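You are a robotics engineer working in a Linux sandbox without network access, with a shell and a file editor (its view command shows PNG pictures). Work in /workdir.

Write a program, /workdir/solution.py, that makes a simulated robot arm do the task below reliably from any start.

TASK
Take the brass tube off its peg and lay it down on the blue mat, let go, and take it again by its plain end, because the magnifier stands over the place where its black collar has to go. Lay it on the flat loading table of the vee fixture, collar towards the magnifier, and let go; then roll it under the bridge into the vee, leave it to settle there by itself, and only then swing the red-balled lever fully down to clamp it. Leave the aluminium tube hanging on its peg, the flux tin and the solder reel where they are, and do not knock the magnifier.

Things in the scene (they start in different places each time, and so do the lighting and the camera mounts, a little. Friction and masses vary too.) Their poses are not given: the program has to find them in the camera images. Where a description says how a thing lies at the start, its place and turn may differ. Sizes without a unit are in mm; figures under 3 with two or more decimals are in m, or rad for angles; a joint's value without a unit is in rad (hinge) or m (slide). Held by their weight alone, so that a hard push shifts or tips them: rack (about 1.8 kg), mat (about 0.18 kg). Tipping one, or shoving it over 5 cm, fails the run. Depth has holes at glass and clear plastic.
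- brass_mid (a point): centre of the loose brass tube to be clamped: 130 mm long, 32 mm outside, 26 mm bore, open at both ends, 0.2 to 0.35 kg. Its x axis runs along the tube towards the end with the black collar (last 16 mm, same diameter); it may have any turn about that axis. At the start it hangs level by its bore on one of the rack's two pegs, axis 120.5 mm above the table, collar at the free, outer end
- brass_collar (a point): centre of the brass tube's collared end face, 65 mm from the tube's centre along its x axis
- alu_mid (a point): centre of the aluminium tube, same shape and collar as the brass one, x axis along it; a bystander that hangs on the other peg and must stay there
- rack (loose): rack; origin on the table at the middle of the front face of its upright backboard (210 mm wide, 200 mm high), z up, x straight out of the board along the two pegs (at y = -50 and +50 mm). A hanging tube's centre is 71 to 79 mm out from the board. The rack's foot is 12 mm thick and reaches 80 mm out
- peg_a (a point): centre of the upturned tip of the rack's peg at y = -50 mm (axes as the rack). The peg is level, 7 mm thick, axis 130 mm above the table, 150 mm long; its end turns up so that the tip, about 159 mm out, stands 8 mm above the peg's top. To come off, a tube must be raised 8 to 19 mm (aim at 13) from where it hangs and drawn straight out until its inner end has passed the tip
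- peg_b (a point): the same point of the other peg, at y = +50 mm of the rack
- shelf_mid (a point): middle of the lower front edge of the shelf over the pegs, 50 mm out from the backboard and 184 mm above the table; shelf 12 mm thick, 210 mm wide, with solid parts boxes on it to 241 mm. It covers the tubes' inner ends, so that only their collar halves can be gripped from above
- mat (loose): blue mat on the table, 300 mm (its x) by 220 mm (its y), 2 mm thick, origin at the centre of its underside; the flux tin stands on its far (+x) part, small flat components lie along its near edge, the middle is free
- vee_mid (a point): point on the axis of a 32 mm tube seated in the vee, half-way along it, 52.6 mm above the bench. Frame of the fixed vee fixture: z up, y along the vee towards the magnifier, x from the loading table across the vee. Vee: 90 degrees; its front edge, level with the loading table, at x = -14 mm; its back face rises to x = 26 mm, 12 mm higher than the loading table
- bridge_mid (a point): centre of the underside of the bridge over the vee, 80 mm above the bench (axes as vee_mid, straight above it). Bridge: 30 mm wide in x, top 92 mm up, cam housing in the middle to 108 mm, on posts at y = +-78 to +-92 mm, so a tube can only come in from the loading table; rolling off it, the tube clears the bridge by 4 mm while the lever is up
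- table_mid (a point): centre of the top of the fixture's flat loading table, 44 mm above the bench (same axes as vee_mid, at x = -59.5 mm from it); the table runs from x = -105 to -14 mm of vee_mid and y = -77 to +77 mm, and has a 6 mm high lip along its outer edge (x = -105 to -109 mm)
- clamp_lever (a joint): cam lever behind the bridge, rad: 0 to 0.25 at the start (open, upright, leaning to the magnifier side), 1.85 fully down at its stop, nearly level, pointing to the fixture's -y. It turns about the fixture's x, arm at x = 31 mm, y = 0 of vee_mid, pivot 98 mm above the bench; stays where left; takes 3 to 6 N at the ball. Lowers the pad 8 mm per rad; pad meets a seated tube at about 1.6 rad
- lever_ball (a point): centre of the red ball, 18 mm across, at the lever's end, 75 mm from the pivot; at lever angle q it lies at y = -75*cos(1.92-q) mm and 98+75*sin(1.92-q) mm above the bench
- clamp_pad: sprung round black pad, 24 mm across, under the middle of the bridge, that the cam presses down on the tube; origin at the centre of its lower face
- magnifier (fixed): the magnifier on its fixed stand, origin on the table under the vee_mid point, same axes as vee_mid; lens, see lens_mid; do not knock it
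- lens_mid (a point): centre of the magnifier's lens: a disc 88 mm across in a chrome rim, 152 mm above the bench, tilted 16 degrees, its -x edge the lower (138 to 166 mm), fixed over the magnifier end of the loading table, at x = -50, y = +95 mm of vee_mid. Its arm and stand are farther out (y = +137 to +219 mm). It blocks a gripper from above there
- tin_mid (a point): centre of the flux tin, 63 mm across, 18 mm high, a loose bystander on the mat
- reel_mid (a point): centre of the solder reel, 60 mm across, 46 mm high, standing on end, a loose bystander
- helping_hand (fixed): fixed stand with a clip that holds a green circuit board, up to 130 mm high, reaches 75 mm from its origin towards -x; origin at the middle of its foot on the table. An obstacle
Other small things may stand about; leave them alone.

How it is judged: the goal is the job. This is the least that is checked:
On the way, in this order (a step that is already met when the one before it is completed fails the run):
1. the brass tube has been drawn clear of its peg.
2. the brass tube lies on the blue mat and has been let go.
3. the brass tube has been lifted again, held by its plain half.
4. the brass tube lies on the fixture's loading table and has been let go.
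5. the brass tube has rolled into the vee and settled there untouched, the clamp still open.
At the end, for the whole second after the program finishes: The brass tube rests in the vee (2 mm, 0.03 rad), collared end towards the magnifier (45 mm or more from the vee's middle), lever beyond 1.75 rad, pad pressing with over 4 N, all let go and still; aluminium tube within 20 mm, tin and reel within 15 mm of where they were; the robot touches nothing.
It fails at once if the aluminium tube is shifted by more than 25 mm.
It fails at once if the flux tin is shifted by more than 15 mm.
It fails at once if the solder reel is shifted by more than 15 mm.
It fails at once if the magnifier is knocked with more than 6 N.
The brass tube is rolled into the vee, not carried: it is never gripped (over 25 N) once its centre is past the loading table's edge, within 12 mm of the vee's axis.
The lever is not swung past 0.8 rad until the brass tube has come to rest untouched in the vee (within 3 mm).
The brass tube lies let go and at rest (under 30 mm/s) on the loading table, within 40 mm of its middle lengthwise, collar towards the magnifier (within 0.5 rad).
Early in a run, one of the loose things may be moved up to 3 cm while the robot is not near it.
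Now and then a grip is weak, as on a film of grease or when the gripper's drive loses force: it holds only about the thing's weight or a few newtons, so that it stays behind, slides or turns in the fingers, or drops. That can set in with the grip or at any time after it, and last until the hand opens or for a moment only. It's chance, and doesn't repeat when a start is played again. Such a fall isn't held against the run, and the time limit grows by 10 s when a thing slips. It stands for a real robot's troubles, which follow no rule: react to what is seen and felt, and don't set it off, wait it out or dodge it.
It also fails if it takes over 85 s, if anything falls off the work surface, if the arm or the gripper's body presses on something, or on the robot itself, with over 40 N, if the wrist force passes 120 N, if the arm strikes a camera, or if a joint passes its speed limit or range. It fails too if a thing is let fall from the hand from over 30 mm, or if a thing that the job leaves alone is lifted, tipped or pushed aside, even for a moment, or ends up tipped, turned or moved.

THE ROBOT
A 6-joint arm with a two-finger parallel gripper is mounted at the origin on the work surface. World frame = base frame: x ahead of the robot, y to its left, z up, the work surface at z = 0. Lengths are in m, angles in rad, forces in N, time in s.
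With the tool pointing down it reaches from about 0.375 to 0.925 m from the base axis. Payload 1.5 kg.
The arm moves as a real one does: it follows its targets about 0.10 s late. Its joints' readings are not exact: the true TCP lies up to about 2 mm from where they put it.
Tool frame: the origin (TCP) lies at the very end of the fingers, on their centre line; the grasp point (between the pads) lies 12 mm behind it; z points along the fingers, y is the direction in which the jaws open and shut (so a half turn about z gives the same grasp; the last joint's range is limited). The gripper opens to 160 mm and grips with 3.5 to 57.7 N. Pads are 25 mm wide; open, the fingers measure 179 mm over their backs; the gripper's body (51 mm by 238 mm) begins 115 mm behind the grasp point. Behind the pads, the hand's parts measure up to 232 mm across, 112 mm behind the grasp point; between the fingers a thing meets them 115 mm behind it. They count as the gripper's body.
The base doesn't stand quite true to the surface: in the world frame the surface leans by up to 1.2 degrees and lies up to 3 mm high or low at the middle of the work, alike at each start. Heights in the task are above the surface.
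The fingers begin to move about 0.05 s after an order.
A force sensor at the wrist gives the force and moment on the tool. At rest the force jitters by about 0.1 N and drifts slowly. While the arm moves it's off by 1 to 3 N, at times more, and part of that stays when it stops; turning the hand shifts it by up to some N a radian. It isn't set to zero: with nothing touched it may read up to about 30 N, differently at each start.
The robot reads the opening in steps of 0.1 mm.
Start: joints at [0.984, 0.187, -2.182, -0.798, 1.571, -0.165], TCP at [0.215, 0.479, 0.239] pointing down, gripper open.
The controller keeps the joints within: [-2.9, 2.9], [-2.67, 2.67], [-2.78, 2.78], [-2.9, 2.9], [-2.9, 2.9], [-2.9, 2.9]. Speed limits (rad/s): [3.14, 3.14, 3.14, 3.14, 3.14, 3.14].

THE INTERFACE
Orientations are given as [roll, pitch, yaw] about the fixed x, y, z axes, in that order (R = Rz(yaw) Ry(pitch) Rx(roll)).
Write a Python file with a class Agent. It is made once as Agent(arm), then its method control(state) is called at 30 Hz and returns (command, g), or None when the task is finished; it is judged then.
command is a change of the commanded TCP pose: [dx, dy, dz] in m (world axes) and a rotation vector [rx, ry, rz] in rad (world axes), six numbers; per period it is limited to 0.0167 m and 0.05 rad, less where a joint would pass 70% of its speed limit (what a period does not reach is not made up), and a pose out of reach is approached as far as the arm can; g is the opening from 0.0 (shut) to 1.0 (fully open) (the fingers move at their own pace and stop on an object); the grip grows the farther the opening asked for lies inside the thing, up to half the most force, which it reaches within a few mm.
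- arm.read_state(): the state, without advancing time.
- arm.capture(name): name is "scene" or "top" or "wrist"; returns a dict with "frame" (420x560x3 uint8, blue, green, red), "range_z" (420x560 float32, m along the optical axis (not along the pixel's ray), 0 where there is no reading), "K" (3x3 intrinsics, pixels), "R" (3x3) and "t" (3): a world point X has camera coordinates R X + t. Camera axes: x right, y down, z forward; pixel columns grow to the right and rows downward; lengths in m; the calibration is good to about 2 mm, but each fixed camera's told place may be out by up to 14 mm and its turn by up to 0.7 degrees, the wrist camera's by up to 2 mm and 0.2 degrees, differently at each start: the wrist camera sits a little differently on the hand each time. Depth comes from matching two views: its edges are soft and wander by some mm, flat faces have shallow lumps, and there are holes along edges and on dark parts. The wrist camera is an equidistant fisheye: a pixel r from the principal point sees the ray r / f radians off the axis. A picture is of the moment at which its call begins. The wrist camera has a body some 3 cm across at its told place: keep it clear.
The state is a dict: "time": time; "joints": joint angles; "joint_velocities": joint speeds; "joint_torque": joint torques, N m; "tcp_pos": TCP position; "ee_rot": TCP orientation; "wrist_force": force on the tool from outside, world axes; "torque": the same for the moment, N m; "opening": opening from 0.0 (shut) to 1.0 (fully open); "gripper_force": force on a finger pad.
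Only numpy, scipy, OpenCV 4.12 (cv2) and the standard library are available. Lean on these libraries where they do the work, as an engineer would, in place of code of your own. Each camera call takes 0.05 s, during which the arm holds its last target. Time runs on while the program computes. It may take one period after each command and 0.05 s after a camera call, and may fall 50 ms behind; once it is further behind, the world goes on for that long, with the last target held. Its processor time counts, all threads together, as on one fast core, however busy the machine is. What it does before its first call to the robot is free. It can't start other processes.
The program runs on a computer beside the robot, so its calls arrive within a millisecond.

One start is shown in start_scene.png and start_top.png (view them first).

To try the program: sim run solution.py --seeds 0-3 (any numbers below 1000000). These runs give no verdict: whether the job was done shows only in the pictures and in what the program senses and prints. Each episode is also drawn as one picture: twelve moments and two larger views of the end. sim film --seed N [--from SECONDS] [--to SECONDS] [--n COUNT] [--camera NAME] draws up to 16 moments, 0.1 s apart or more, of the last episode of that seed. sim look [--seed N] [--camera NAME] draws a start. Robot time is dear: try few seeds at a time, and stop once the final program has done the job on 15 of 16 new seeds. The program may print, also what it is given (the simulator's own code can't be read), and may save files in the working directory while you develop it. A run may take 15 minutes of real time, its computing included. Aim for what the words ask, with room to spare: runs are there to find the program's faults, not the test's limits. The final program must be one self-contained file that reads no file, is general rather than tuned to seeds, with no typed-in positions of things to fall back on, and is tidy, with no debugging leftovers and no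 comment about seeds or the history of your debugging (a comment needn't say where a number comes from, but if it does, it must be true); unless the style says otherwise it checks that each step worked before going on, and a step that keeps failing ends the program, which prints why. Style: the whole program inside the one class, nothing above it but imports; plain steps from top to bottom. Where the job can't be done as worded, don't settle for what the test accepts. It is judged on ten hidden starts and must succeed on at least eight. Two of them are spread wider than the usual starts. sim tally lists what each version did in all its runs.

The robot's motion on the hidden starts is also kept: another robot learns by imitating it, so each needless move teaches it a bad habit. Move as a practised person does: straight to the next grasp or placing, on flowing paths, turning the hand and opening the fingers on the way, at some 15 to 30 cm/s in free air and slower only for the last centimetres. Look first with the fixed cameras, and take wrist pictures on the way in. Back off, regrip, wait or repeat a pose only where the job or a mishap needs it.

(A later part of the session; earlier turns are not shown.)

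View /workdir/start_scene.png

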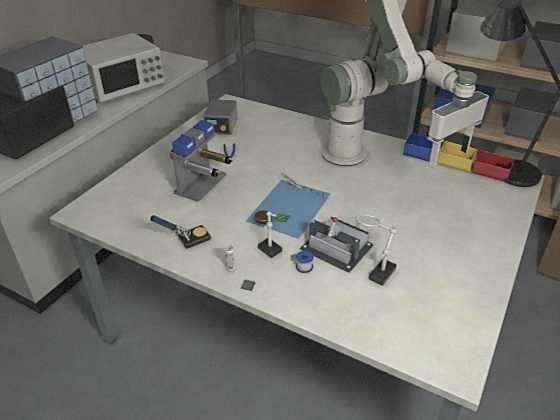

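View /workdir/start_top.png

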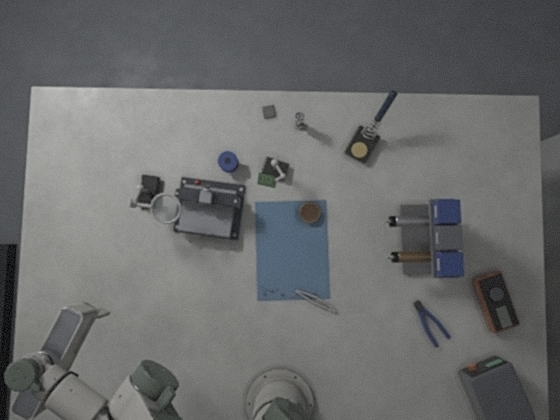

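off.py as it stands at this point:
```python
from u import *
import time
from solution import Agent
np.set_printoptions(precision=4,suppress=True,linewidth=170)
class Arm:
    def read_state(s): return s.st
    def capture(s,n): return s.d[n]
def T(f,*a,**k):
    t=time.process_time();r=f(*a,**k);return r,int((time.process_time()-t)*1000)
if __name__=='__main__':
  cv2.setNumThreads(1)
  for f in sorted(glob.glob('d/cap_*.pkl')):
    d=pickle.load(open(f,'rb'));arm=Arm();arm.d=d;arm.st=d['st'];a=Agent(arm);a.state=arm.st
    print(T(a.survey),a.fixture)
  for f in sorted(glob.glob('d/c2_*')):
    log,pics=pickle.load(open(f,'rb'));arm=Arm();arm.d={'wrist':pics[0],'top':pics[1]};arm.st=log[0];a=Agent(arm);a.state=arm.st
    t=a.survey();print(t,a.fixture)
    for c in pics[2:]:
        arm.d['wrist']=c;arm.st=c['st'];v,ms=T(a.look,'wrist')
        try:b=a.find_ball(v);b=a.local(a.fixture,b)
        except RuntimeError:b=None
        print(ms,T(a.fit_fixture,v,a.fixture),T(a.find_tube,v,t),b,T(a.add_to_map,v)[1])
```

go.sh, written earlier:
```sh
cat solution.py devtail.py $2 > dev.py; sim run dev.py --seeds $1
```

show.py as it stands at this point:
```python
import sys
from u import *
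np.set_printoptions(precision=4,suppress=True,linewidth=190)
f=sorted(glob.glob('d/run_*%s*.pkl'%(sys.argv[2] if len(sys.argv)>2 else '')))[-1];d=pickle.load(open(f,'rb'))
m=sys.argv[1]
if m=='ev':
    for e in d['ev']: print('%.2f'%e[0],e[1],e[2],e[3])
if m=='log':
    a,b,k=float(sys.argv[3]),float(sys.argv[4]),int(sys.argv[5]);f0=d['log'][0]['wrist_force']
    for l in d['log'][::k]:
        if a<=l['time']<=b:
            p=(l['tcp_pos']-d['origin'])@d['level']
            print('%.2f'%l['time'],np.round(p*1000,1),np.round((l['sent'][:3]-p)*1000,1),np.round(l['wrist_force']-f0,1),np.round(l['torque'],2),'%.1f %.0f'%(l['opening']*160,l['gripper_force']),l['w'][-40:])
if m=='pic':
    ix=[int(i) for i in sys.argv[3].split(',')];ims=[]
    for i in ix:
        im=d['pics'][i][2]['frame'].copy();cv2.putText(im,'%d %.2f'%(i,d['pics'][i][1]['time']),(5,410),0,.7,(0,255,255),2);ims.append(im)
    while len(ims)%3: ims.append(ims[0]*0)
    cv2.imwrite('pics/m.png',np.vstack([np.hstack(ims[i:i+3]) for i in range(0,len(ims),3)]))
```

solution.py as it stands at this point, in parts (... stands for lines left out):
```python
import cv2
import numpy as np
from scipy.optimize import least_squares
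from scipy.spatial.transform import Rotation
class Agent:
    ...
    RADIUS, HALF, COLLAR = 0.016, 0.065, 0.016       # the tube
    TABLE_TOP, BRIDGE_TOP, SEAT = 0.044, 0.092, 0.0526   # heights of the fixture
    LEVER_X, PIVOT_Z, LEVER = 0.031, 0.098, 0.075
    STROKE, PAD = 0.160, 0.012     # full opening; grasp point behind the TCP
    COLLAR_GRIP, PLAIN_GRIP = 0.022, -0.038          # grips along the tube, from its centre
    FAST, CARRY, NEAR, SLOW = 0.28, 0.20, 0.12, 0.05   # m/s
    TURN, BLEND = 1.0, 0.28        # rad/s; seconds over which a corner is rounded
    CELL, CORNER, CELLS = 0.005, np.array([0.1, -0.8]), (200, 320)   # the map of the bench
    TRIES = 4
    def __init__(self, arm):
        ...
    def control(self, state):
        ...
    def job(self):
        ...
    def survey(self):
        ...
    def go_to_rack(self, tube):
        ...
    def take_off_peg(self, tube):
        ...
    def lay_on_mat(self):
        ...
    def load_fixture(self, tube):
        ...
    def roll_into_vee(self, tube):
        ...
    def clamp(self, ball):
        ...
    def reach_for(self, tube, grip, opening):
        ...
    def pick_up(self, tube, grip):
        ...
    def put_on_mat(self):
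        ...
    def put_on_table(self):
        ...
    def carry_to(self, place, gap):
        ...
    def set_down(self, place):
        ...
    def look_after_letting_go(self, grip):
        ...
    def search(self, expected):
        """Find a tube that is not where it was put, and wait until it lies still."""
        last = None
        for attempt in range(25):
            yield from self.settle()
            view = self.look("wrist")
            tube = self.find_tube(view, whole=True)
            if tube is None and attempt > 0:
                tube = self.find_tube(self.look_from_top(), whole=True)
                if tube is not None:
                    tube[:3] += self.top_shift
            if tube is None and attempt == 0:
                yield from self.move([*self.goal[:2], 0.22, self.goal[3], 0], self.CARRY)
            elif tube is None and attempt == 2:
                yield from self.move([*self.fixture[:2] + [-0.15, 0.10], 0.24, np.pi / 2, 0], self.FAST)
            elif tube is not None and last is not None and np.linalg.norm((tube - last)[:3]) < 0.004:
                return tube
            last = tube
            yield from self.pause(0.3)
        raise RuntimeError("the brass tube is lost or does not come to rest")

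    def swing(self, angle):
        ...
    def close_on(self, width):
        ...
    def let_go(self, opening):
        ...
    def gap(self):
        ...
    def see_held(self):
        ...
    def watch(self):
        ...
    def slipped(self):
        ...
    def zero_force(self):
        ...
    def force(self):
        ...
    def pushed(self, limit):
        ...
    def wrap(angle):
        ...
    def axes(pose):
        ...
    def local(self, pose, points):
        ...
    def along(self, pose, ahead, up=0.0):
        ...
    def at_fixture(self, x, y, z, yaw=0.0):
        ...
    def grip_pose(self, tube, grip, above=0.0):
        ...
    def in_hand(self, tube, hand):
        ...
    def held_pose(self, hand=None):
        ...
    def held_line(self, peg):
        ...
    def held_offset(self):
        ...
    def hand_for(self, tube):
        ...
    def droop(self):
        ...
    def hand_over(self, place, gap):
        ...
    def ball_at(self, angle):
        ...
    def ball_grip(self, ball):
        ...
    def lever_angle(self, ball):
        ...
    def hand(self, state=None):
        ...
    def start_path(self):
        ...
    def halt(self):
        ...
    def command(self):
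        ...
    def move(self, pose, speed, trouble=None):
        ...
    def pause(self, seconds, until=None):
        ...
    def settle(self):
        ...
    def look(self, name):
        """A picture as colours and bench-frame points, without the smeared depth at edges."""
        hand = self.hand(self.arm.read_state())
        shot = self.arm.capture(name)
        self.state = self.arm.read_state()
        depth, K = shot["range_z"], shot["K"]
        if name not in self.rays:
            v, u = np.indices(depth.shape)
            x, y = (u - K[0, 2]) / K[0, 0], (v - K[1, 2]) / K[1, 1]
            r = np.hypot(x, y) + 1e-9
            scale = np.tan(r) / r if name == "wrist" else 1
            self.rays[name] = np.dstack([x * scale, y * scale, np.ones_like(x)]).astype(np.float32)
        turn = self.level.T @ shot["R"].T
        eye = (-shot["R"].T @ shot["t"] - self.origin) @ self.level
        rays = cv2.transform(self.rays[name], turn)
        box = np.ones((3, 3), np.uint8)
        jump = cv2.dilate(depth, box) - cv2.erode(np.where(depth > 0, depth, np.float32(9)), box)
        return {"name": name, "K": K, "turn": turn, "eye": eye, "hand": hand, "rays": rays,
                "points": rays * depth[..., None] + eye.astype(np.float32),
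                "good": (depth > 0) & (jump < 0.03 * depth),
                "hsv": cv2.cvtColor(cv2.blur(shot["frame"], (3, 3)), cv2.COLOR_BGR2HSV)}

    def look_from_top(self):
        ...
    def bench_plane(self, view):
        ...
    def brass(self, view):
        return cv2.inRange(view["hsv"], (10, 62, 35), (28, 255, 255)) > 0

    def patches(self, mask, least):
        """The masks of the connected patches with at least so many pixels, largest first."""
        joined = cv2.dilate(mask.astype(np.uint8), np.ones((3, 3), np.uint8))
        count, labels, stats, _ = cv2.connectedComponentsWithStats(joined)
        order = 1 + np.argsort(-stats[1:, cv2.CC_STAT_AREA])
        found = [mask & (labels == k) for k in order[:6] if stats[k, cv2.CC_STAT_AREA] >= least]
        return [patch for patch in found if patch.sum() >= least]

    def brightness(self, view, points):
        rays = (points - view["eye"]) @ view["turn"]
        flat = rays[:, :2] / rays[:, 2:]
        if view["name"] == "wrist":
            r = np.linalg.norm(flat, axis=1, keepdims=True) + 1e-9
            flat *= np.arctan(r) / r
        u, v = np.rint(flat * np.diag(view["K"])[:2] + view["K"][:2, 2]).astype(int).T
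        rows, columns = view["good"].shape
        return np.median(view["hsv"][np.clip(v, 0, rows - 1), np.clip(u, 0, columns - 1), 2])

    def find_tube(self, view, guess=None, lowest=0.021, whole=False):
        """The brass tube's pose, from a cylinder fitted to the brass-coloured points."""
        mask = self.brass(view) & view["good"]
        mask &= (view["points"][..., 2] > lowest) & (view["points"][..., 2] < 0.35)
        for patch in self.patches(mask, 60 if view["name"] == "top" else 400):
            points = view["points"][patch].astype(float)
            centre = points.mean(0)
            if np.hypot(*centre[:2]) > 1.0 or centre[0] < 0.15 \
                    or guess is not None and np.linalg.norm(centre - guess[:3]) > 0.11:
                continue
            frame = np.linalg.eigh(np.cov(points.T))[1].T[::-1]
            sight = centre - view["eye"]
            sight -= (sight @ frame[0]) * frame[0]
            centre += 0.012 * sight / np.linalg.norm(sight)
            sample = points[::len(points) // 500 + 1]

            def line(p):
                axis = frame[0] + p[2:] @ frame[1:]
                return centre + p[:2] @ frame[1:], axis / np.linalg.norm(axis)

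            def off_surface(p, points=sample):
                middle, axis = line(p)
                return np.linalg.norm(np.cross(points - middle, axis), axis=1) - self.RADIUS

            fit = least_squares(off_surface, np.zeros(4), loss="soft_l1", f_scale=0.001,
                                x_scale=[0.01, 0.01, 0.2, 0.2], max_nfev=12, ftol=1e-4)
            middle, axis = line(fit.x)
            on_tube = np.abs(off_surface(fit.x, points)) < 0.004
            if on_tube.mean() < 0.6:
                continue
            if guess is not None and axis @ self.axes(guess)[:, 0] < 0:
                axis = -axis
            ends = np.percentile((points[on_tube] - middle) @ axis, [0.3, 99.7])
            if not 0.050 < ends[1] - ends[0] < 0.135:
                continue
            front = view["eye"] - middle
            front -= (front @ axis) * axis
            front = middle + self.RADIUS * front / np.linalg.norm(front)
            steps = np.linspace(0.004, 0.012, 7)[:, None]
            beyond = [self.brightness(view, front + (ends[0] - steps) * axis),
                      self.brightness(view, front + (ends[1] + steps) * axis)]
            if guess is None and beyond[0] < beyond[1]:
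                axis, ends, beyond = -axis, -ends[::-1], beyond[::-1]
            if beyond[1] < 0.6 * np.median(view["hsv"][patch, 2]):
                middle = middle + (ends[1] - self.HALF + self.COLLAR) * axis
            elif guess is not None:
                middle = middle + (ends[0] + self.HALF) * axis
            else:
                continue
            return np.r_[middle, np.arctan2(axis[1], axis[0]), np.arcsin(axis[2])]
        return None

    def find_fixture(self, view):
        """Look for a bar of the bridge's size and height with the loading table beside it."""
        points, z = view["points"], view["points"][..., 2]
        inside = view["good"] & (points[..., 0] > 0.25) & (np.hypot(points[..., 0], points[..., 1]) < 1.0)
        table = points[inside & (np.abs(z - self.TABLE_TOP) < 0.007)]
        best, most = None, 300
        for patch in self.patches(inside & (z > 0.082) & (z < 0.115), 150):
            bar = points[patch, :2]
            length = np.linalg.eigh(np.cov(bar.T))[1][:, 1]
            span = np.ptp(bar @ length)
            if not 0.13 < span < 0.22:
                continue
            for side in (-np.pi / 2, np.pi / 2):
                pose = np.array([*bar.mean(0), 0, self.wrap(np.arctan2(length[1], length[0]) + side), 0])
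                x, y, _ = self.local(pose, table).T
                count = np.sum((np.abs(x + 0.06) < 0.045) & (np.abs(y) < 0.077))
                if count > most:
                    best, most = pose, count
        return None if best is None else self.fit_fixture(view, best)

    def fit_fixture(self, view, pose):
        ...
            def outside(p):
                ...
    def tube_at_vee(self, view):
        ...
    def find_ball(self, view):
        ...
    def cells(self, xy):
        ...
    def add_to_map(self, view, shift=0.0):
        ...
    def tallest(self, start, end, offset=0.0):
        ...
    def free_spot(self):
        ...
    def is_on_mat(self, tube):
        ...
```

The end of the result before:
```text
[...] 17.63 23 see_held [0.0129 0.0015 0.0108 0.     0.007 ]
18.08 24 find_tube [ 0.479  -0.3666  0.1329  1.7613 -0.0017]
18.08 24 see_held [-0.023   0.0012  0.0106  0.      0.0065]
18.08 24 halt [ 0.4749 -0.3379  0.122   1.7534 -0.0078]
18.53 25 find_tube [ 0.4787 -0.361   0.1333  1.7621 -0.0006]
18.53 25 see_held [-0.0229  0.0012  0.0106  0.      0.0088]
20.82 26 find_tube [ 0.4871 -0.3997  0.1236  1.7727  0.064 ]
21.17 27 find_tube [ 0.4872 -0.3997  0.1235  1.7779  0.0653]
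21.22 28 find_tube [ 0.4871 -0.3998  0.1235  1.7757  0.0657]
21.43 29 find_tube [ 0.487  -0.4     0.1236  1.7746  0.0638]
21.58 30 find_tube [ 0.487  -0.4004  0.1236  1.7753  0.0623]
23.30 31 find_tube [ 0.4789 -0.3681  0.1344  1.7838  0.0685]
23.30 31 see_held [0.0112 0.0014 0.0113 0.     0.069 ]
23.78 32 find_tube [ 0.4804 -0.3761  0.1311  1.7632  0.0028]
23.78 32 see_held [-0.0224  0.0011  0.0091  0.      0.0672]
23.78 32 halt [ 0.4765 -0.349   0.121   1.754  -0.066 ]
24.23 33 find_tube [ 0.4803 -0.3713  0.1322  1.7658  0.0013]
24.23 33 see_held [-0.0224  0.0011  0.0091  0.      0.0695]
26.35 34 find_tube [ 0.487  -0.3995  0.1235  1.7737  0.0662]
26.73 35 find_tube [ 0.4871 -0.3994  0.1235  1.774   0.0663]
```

```bash
cd /workdir; python3 show.py pic '' 2,3,4,5,6,8; python3 show.py log '' 3.5 7 2
```

View /workdir/pics/m.png

```text
3.53 [ 473.5 -344.7  187.3] [  2.9 -16.5 -14.2] [-1.6 -0.3 -0.4] [-0.14 -0.01 -0.03] 60.0 0 take_off_peg/reach_for/move
3.65 [ 474.5 -352.6  179.3] [  2.9 -13.1 -12.3] [-2.   1.8 -1.5] [ 0.05  0.21 -0.02] 60.0 0 take_off_peg/reach_for/move
3.77 [ 476.9 -363.1  169.5] [  1.9  -8.2 -14.6] [-0.3 -0.9 -2.2] [-0.23  0.08 -0.03] 60.0 0 take_off_peg/reach_for/move
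3.83 [ 479.1 -365.9  164.3] [  0.1  -6.9 -17.1] [0.9 2.  1.4] [ 0.06 -0.07 -0.02] 60.0 0 take_off_peg/reach_for/move
3.90 [ 479.6 -370.3  155.9] [ -0.1  -3.3 -16.3] [-1.3 -1.  -0.4] [-0.2   0.06 -0.02] 60.0 0 take_off_peg/reach_for/move
3.97 [ 479.8 -371.   146.8] [ -0.2  -2.9 -14.3] [ 0.   0.9 -2.6] [-0.04 -0.02 -0.02] 60.0 0 take_off_peg/reach_for/move
4.03 [ 480.5 -372.2  139.6] [ -0.8  -1.7 -13.7] [ 0.1  1.  -0.5] [-0.09 -0.01 -0.03] 60.0 0 take_off_peg/reach_for/move
4.10 [ 480.8 -372.7  132.6] [ -1.1  -1.3 -12.7] [-0.1  0.4 -0.5] [-0.08 -0.   -0.02] 60.0 0 take_off_peg/reach_for/settle/pause
4.17 [ 480.7 -372.5  126. ] [ -1.   -1.5 -10.7] [ 0.   0.7 -0.2] [-0.04 -0.   -0.03] 60.0 0 take_off_peg/reach_for/settle/pause
4.23 [ 480.4 -372.4  120.1] [-0.7 -1.6 -8.1] [ 0.6 -0.2 -0.8] [-0.07  0.01 -0.03] 60.0 0 take_off_peg/reach_for/settle/pause
4.30 [ 480.3 -372.2  115.4] [-0.6 -1.8 -5.6] [ 0.6  0.8 -0.5] [-0.05  0.   -0.02] 60.0 0 take_off_peg/reach_for/settle/pause
4.37 [ 480.4 -372.3  112.3] [-0.7 -1.7 -3.6] [0.4 0.2 0.3] [-0.06  0.01 -0.01] 60.0 0 take_off_peg/reach_for/settle/pause
4.43 [ 480.5 -372.4  110.6] [-0.8 -1.6 -2. ] [ 0.2  0.2 -0.2] [-0.07  0.   -0.02] 60.0 0 take_off_peg/reach_for/settle/pause
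4.50 [ 480.6 -372.5  110. ] [-0.9 -1.5 -1.4] [0.3 0.5 0. ] [-0.06  0.01 -0.02] 60.0 0 take_off_peg/reach_for/settle/pause
4.57 [ 480.8 -372.8  110.3] [-1.2 -1.2 -1.7] [ 0.4  0.5 -0.1] [-0.06  0.01 -0.03] 60.0 0 take_off_peg/close_on/pause
4.63 [ 481.1 -373.6  110.5] [-1.4 -0.4 -1.8] [1.5 0.9 0.7] [-0.03 -0.04 -0.02] 55.7 0 take_off_peg/close_on/pause
4.70 [ 479.8 -374.5  109.3] [-0.1  0.5 -0.6] [-0.1 -0.6 -0.7] [-0.1   0.05 -0.03] 44.4 0 take_off_peg/close_on/pause
4.77 [ 479.8 -373.9  108.7] [-0.1 -0.1 -0. ] [2.3 3.8 1.3] [0.28 0.04 0.04] 31.7 21 take_off_peg/close_on/pause
4.83 [ 479.8 -374.   108.7] [-0.1 -0.  -0. ] [0.4 1.3 1. ] [ 0.11 -0.03 -0.02] 31.5 29 take_off_peg/close_on/pause
4.90 [ 479.7 -374.   108.7] [-0.   0.   1.1] [0.7 0.5 0.2] [-0.05 -0.09 -0.03] 31.5 29 take_off_peg/move
4.97 [ 479.7 -374.   108.7] [-0.   0.   2.7] [ 0.9  0.3 -0.4] [-0.04 -0.15 -0.03] 31.7 29 take_off_peg/move
5.03 [ 479.1 -373.7  108.9] [ 0.6 -0.3  5. ] [ 0.6  0.1 -1.6] [-0.08 -0.06 -0.02] 31.7 29 take_off_peg/move
5.10 [ 478.3 -372.8  109.7] [ 1.4 -1.2  7. ] [ 0.3  1.1 -3.6] [ 0.03  0.02 -0.02] 31.5 29 take_off_peg/settle/pause
5.17 [ 478.  -372.6  112.1] [ 1.7 -1.4  7. ] [-0.1  0.7 -2.9] [ 0.02  0.05 -0.03] 31.5 29 take_off_peg/settle/pause
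5.23 [ 478.6 -373.1  115.7] [ 1.1 -0.9  4.9] [ 0.5  1.7 -2.9] [ 0.02  0.02 -0.03] 31.5 29 take_off_peg/settle/pause
5.30 [ 479.4 -373.9  119.2] [ 0.3 -0.1  2.3] [ 0.2 -0.1 -1.8] [-0.02 -0.   -0.02] 31.5 29 take_off_peg/settle/pause
5.37 [ 479.7 -374.3  121.1] [0.  0.2 0.5] [ 0.3  0.3 -1.9] [-0.01 -0.   -0.02] 31.5 29 take_off_peg/settle/pause
5.43 [ 479.6 -374.1  121.7] [ 0.1  0.1 -0. ] [ 0.5  0.2 -2.3] [ 0.    0.01 -0.03] 31.5 29 take_off_peg/settle/pause
5.55 [ 479.2 -373.8  121.3] [0.7 1.  0.4] [ 0.2  0.5 -2.8] [ 0.02  0.03 -0.03] 31.5 29 take_off_peg/move
5.62 [ 479.3 -374.   121.5] [0.4 3.8 0.2] [ 0.   0.4 -2.7] [-0.01  0.02 -0.02] 31.5 29 take_off_peg/move
5.68 [ 479.6 -373.5  121.7] [-0.4  7.7  0. ] [ 0.4 -0.5 -2.7] [-0.11 -0.01 -0.02] 31.5 29 take_off_peg/move
5.75 [ 479.5 -370.5  121.6] [-1.1 10.7  0.2] [ 0.7  0.7 -2.8] [-0.08 -0.01 -0.02] 31.5 29 take_off_peg/move
5.82 [ 478.8 -365.3  121.3] [-1.6 12.8  0.5] [-0.1 -0.1 -3.4] [-0.06  0.01 -0.02] 31.5 29 take_off_peg/move
5.88 [ 478.  -358.4  121.2] [-2.2 13.8  0.5] [ 0.2  0.2 -3. ] [-0.03  0.01 -0.03] 31.5 29 take_off_peg/move
5.95 [ 476.9 -350.6  121.3] [-3.6 19.7  0.4] [-0.5  0.5 -3.3] [ 0.    0.   -0.03] 31.5 29 take_off_peg/move
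6.07 [ 475.  -338.6  121.4] [-3.2 15.7  0.3] [ 2.1 -0.9 -2.8] [-0.04 -0.13 -0.02] 31.5 29 take_off_peg/move
6.13 [ 473.3 -331.5  122.4] [-2.9 16.4 -0.6] [-0.3 -0.3 -2. ] [-0.16  0.18 -0.04] 31.5 29 take_off_peg/move
6.20 [ 472.2 -320.9  121.9] [-3.3 13.6 -0.2] [ 0.7  2.8 -2.3] [ 0.2  -0.1  -0.01] 31.7 29 take_off_peg/move
6.27 [ 469.8 -313.2  121.6] [-2.4 13.8  0.2] [-0.5  0.3 -2.3] [-0.01  0.08 -0.03] 31.5 29 take_off_peg/move
6.33 [ 468.9 -305.4  121.8] [-2.9 13.9 -0.1] [ 0.1  0.8 -3.4] [ 0.05 -0.01 -0.02] 31.5 29 take_off_peg/move
6.40 [ 467.6 -297.9  122. ] [-1.1  5.9 -0.1] [ 0.4  1.2 -1.9] [-0.    0.02 -0.01] 31.5 29 take_off_peg/settle/pause
6.52 [ 465.4 -286.4  121.2] [ 1.1 -5.5  0.7] [-0.6  4.5 -3.3] [ 0.53  0.12 -0.01] 31.5 29 take_off_peg/settle/pause
6.58 [ 465.9 -290.   121.8] [ 0.6 -1.9  0.2] [-0.7 -0.8 -2.8] [-0.12  0.09 -0.03] 31.5 29 take_off_peg/settle/pause
6.65 [ 468.  -292.4  123.3] [-1.5  0.4 -1.4] [ 1.5 -0.1 -1.6] [-0.02 -0.14 -0.01] 31.7 29 take_off_peg/settle/pause
6.72 [ 467.7 -292.6  122.9] [-1.2  0.6 -1. ] [-0.2 -0.4 -2.2] [-0.01  0.03 -0.03] 31.5 29 take_off_peg/settle/pause
6.78 [ 467.2 -292.3  122.3] [-0.7  0.3 -0.4] [ 0.1  0.6 -3.1] [ 0.06  0.02 -0.03] 31.5 29 take_off_peg/settle/pause
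6.85 [ 467.3 -292.4  122.3] [-0.6 -0.4 -0.4] [ 0.4  0.6 -2.5] [ 0.01  0.01 -0.02] 31.5 29 take_off_peg/move
6.97 [ 467.1 -292.3  122.1] [-0.1 -2.4 -0.2] [ 0.7  0.8 -1.9] [ 0.04 -0.02 -0.02] 31.5 29 take_off_peg/move
```

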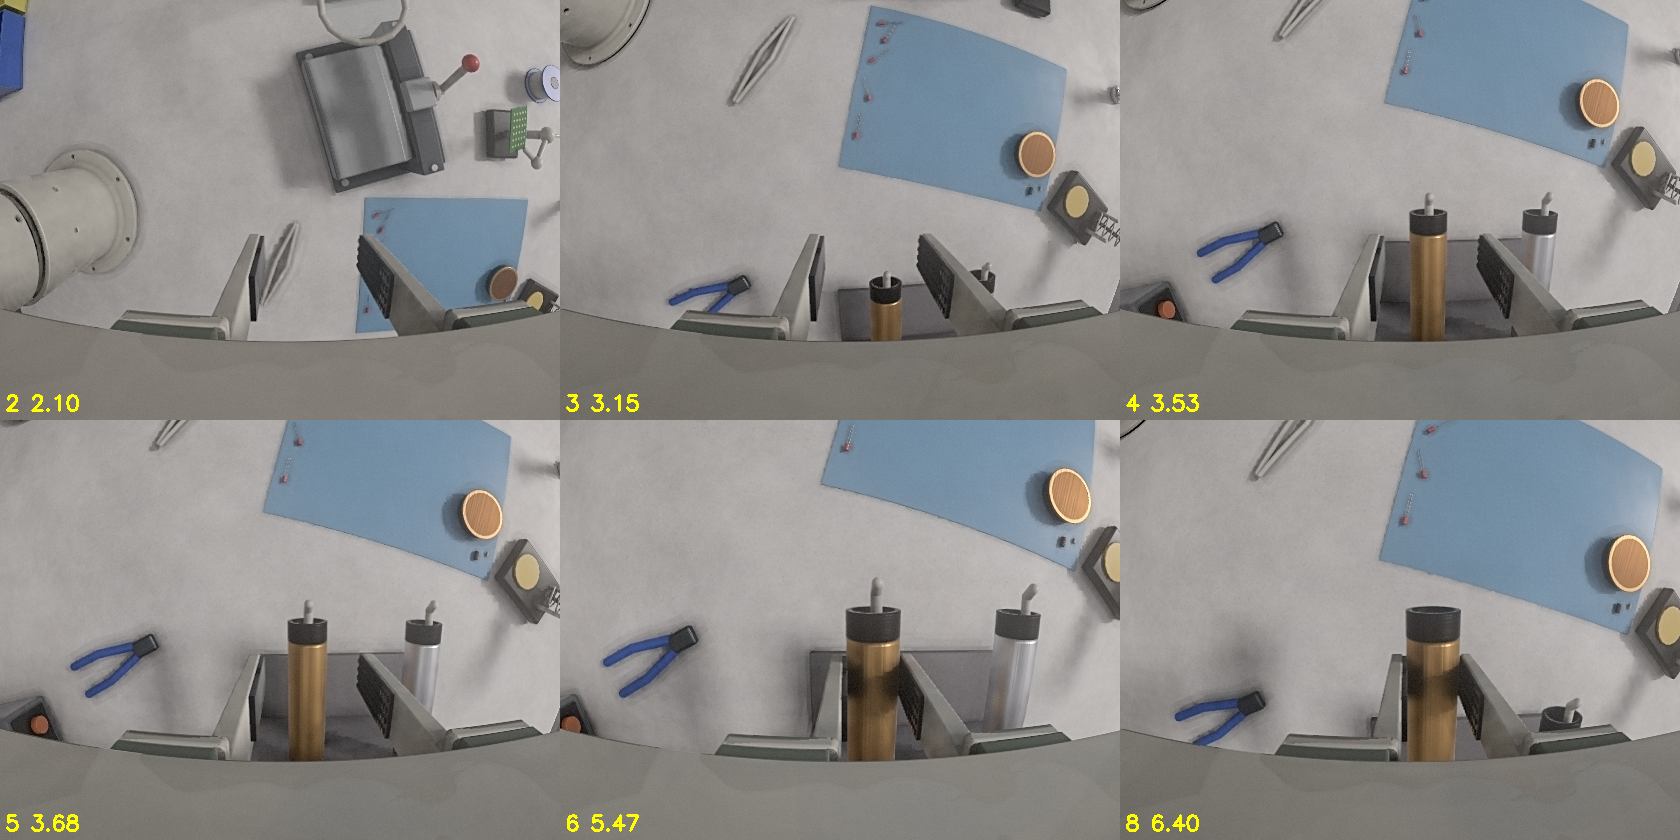

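```bash
cd /workdir; cat > ed.py <<'E'
s=open('solution.py').read()
a=s.index('    def brightness(');b=s.index('    def find_fixture(')
s=s[:a]+'''    def seen_at(self, view, points):
        """The brightness where these points fall in a picture, or None if they are hidden."""
        rays = (points - view["eye"]) @ view["turn"]
        flat = rays[:, :2] / rays[:, 2:]
        if view["name"] == "wrist":
            r = np.linalg.norm(flat, axis=1, keepdims=True) + 1e-9
            flat *= np.arctan(r) / r
        u, v = np.rint(flat * np.diag(view["K"])[:2] + view["K"][:2, 2]).astype(int).T
        rows, columns = view["depth"].shape
        if min(u.min(), v.min()) < 0 or u.max() >= columns or v.max() >= rows:
            return None
        depth = view["depth"][v, u]
        if np.mean((depth > 0) & (depth < rays[:, 2] - 0.015)) > 0.2:
            return None
        return np.median(view["hsv"][v, u, 2])

    def find_tube(self, view, guess=None, lowest=0.021):
        """The brass tube's pose, from a cylinder fitted to the brass-coloured points."""
        z = view["points"][..., 2]
        mask = self.brass(view) & view["good"] & (z > lowest) & (z < 0.35)
        brass = view["points"][mask].astype(float)
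        for patch in self.patches(mask, 60 if view["name"] == "top" else 300):
            points = view["points"][patch].astype(float)
            centre = points.mean(0)
            if np.hypot(*centre[:2]) > 1.0 or centre[0] < 0.15 \\
                    or guess is not None and np.linalg.norm(centre - guess[:3]) > 0.11:
                continue
            middle, axis = self.fit_cylinder(points[::len(points) // 500 + 1], view["eye"])
            if np.mean(np.abs(self.off_cylinder(points, middle, axis)) < 0.004) < 0.6:
                continue
            if guess is not None and axis @ self.axes(guess)[:, 0] < 0:
                axis = -axis
            reach = (brass[np.abs(self.off_cylinder(brass, middle, axis)) < 0.004] - middle) @ axis
            ends = np.percentile(reach[np.abs(reach) < 0.10], [0.3, 99.7])
            if not 0.045 < ends[1] - ends[0] < 0.135:
                continue
            front = view["eye"] - middle
            front -= (front @ axis) * axis
            front = middle + self.RADIUS * front / np.linalg.norm(front)
            steps = np.linspace(0.002, 0.012, 11)[:, None]
            beyond = [self.seen_at(view, front + (ends[0] - steps) * axis),
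                      self.seen_at(view, front + (ends[1] + steps) * axis)]
            shade = [np.inf if value is None else value for value in beyond]
            if guess is None and shade[0] < shade[1]:
                axis, ends, beyond, shade = -axis, -ends[::-1], beyond[::-1], shade[::-1]
            if shade[1] < 0.7 * np.percentile(view["hsv"][patch, 2], 85):
                middle = middle + (ends[1] - self.HALF + self.COLLAR) * axis
            elif guess is not None and beyond[0] is not None:
                middle = middle + (ends[0] + self.HALF) * axis
            else:
                continue
            return np.r_[middle, np.arctan2(axis[1], axis[0]), np.arcsin(axis[2])]
        return None

    def off_cylinder(self, points, middle, axis):
        return np.linalg.norm(np.cross(points - middle, axis), axis=1) - self.RADIUS

    def fit_cylinder(self, points, eye):
        """A point and the direction of the tube's axis behind these surface points."""
        frame = np.linalg.eigh(np.cov(points.T))[1].T[::-1]
        sight = points.mean(0) - eye
        sight -= (sight @ frame[0]) * frame[0]
        centre = points.mean(0) + 0.012 * sight / np.linalg.norm(sight)

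        def line(p):
            axis = frame[0] + p[2:] @ frame[1:]
            return centre + p[:2] @ frame[1:], axis / np.linalg.norm(axis)

        return line(least_squares(lambda p: self.off_cylinder(points, *line(p)), np.zeros(4), loss="soft_l1",
                                  f_scale=0.001, x_scale=[0.01, 0.01, 0.2, 0.2], max_nfev=12, ftol=1e-4).x)

'''+s[b:]
s=s.replace('def seen_at(','def brightness(').replace('self.seen_at(view','self.brightness(view').replace(', whole=True','')
s=s.replace('"hand": hand, "rays": rays,','"hand": hand, "rays": rays, "depth": depth,').replace('(10, 62, 35)','(10, 62, 24)')
open('solution.py','w').write(s)
E
python3 ed.py; cat > re.py.txt <<'E'
E
rm re.py.txt; cat > rep.py <<'E'
import sys
from off import *
f=sorted(glob.glob('d/run_*%s*.pkl'%sys.argv[1]))[-1];d=pickle.load(open(f,'rb'))
arm=Arm();a=Agent(arm);a.level=d['level'];a.origin=d['origin'];a.fixture=d['fixture']
def view(i):
    n,st,c=d['pics'][i];arm.st=st;arm.d={n:c};a.state=st
    return a.look(n) if n=='wrist' else a.look_from_top()
if __name__=='__main__':
  for e in d['ev']:
    if e[2]=='find_tube':
        v=view(e[1]);t,ms=T(a.find_tube,v,e[3]);t2=a.find_tube(v)
        print(e[1],ms,t,None if t is None else a.in_hand(t,v['hand']),None if t is None or t2 is None else np.abs(t2-t).max())
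E
python3 rep.py '' | head -14;  sh go.sh 1; python3 show.py ev
```

```text
1 15 [ 0.472  -0.385   0.1192  1.7389  0.0004] [-0.6807 -0.5871 -0.1264  0.      0.0069] 0.0
3 19 [ 0.484  -0.3932  0.1196  1.762   0.0058] [-0.1257 -0.0247 -0.0941  0.      0.0045] 0.0
4 20 [ 0.4837 -0.3954  0.1197  1.755   0.003 ] [-0.0518 -0.0017 -0.0675  0.      0.001 ] 0.0
5 20 [ 0.4837 -0.3956  0.1196  1.753   0.0028] [-0.0408 -0.0003 -0.0582  0.      0.0021] 0.0
6 24 [ 0.4825 -0.3963  0.1323  1.7657  0.0077] [-0.0224  0.001   0.0107  0.      0.008 ] 0.0
7 15 [ 0.4799 -0.3729  0.1322  1.765   0.0014] [-0.0226  0.001   0.0107  0.      0.0076] 0.0
8 15 [ 0.4707 -0.3203  0.1329  1.7679  0.0002] [-0.0227  0.001   0.0107  0.      0.0081] 0.0
9 14 [ 0.4704 -0.3149  0.1333  1.7661 -0.0037] [-0.0227  0.0011  0.0107  0.      0.0055] 0.0
10 15 [ 0.4834 -0.3946  0.1196  1.7654  0.001 ] [-0.0435  0.0011 -0.0475  0.      0.0007] 0.0
11 14 [ 0.4834 -0.3946  0.1196  1.7664  0.0005] [-0.0432  0.0013 -0.0475  0.      0.    ] 0.0
12 14 [ 0.4834 -0.3946  0.1196  1.7686  0.0036] [-0.0431  0.0012 -0.0475  0.      0.0032] 0.0
13 13 [ 0.4834 -0.3946  0.1196  1.7644  0.0043] [-0.0428  0.0018 -0.0476  0.      0.0025] 0.0
14 14 [ 0.4833 -0.3947  0.1197  1.7686  0.002 ] [-0.0319  0.0029 -0.0487  0.      0.004 ] 0.0
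15 14 [ 0.482  -0.3946  0.1299  1.771   0.0936] [-0.0219  0.0013  0.0081  0.      0.0939] 0.0
seed 1: stopped at 29.63 s: the program stopped with an error, or used up its computing time (29.63 s)
  peaks (forces smoothed over 0.04 s; joint_speed as a share of its limit): {'wrist_N': 30.19, 'joint_speed': 0.36}
  printed:
    Traceback (most recent call last):
      File "/workdir/dev.py", line 822, in control
        pickle.dump(dict(log=s.log,pics=s.pics,ev=s.ev,level=s.level,origin=s.origin,fixture=s.fixture,heights=s.heights,blue=s.blue),open(n,'wb'))
        ~~~~~~~~~~~^^^^^^^^^^^^^^^^^^^^^^^^^^^^^^^^^^^^^^^^^^^^^^^^^^^^^^^^^^^^^^^^^^^^^^^^^^^^^^^^^^^^^^^^^^^^^^^^^^^^^^^^^^^^^^^^^^^^^^^^^^^^^^^^
    OSError: [Errno 27] File too large
    The tube slipped on the way to the fixture.
    Done: the brass tube is clamped in the vee.
seed 1 drawn, picture: /workdir/pics/film_16_1.png
1 run
Traceback (most recent call last):
  File "/workdir/show.py", line 4, in <module>
    f=sorted(glob.glob('d/run_*%s*.pkl'%(sys.argv[2] if len(sys.argv)>2 else '')))[-1];d=pickle.load(open(f,'rb'))
                                                                                         ~~~~~~~~~~~^^^^^^^^^^^^^^
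_pickle.UnpicklingError: pickle data was truncated
```

```bash
cd /workdir; ls -la d/run*; python3 show.py log 217883234 10.9 12.5 2; rm $(ls d/run_*|tail -1); python3 - <<'E'
s=open('devtail.py').read()
s=s.replace("pickle.dump(dict(log=s.log,pics=s.pics,","[pickle.dump(s.pics[i:i+15],open(n.replace('run_','pic_')+'.%03d'%i,'wb')) for i in range(0,len(s.pics),15)]\n            pickle.dump(dict(log=s.log,")
open('devtail.py','w').write(s)
open('u.py','a').write('''
def load(f):
    d=pickle.load(open(f,'rb'))
    if 'pics' not in d: d['pics']=[p for g in sorted(glob.glob(f.replace('run_','pic_')+'.*')) for p in pickle.load(open(g,'rb'))]
    return d
''')
for f in('show.py','rep.py'):
    s=open(f).read().replace("d=pickle.load(open(f,'rb'))","d=load(f)");open(f,'w').write(s)
E
df -h /workdir | tail -1
```

View /workdir/pics/film_16_1.png

```text
-rw-r--r-- 1 agent agent 60154170 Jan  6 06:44 d/run_217883234.pkl
-rw-r--r-- 1 agent agent 67108864 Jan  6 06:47 d/run_218029172.pkl
10.95 [ 478.8 -373.3  127.9] [ 0.2  0.1 -9.5] [0.6 1.1 0.7] [-0.08  0.01 -0.02] 60.0 0 take_off_peg/reach_for/settle/pause
11.02 [ 479.  -373.3  121.9] [ 0.   0.1 -7.7] [0.2 0.4 0.1] [-0.04 -0.01 -0.03] 60.0 0 take_off_peg/reach_for/settle/pause
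11.08 [ 478.8 -373.4  116.7] [ 0.2  0.2 -5.6] [-0.9  0.2  0.8] [-0.07  0.01 -0.02] 60.0 0 take_off_peg/reach_for/settle/pause
11.15 [ 478.8 -373.2  112.8] [ 0.2  0.  -3.5] [ 0.6  0.4 -0.9] [-0.06 -0.01 -0.02] 60.0 0 take_off_peg/reach_for/settle/pause
11.22 [ 478.9 -373.3  110.4] [ 0.2  0.2 -1.7] [0.3 0.6 0.1] [-0.06  0.01 -0.02] 60.0 0 take_off_peg/reach_for/settle/pause
11.28 [ 479.  -373.5  109.2] [ 0.   0.3 -0.4] [ 0.4  0.3 -0.2] [-0.06  0.01 -0.03] 60.0 0 take_off_peg/reach_for/settle/pause
11.35 [ 479.1 -373.5  109. ] [-0.1  0.4 -0.3] [ 0.5  0.6 -0.5] [-0.06  0.   -0.03] 60.0 0 take_off_peg/close_on/pause
11.42 [ 479.4 -373.8  109.4] [-0.4  0.7 -0.7] [0.6 0.3 0.1] [-0.07 -0.   -0.03] 59.3 0 take_off_peg/close_on/pause
11.48 [ 479.2 -373.7  109.3] [-0.2  0.5 -0.5] [0.4 0.3 0.1] [-0.06  0.01 -0.03] 50.4 0 take_off_peg/close_on/pause
11.55 [ 479.  -373.4  109. ] [ 0.1  0.2 -0.3] [0.5 0.4 0.1] [-0.05  0.01 -0.03] 38.0 0 take_off_peg/close_on/pause
11.62 [ 479.2 -373.3  109.1] [-0.1  0.1 -0.4] [ 0.5  0.2 -0.9] [-0.09 -0.08 -0.04] 31.5 29 take_off_peg/close_on/pause
11.68 [ 479.2 -373.3  109.1] [-0.1  0.1  0.2] [ 0.6  0.3 -0.1] [ 0.04 -0.07 -0.03] 31.5 29 take_off_peg/move
11.75 [ 479.2 -373.3  109.1] [-0.1  0.1  1.5] [0.7 0.5 0.1] [-0.03 -0.06 -0.04] 31.5 29 take_off_peg/move
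11.82 [ 479.  -373.1  109.2] [ 0.  -0.1  3.5] [ 1.1 -0.1 -1.2] [-0.13 -0.13 -0.02] 31.5 29 take_off_peg/move
11.88 [ 478.1 -372.3  109.5] [ 0.9 -0.9  5.9] [ 0.   0.6 -2.5] [-0.04  0.01 -0.01] 31.5 29 take_off_peg/settle/pause
11.95 [ 477.7 -371.8  111.3] [ 1.3 -1.4  6.8] [ 0.6  0.1 -2.4] [-0.03 -0.   -0.02] 31.5 29 take_off_peg/settle/pause
12.02 [ 477.9 -371.8  114.4] [ 1.1 -1.4  5.6] [ 1.3  0.1 -2.7] [-0.01  0.04 -0.03] 31.5 29 take_off_peg/settle/pause
12.08 [ 478.6 -372.4  117.9] [ 0.5 -0.8  3.3] [ 0.9  0.3 -3.3] [ 0.    0.01 -0.02] 31.5 29 take_off_peg/settle/pause
12.15 [ 479.  -372.8  120.4] [-0.  -0.3  1.2] [ 0.5  0.5 -2.5] [-0.01  0.   -0.02] 31.5 29 take_off_peg/settle/pause
12.22 [ 479.1 -372.9  121.6] [-0.1 -0.2  0. ] [ 0.7  0.6 -2. ] [-0.    0.02 -0.03] 31.5 29 take_off_peg/settle/pause
12.28 [ 479.  -372.8  121.8] [ 0.2 -1.2 -0.1] [ 0.4  0.5 -2.5] [ 0.    0.01 -0.03] 31.5 29 take_off_peg/move
12.45 [ 479.  -372.8  121.6] [ 0.6 -3.1  0. ] [ 0.2  0.6 -2.1] [ 0.03  0.03 -0.02] 31.5 29 take_off_peg/move
/dev/vda        252G  2.0G   80G   3% /
```

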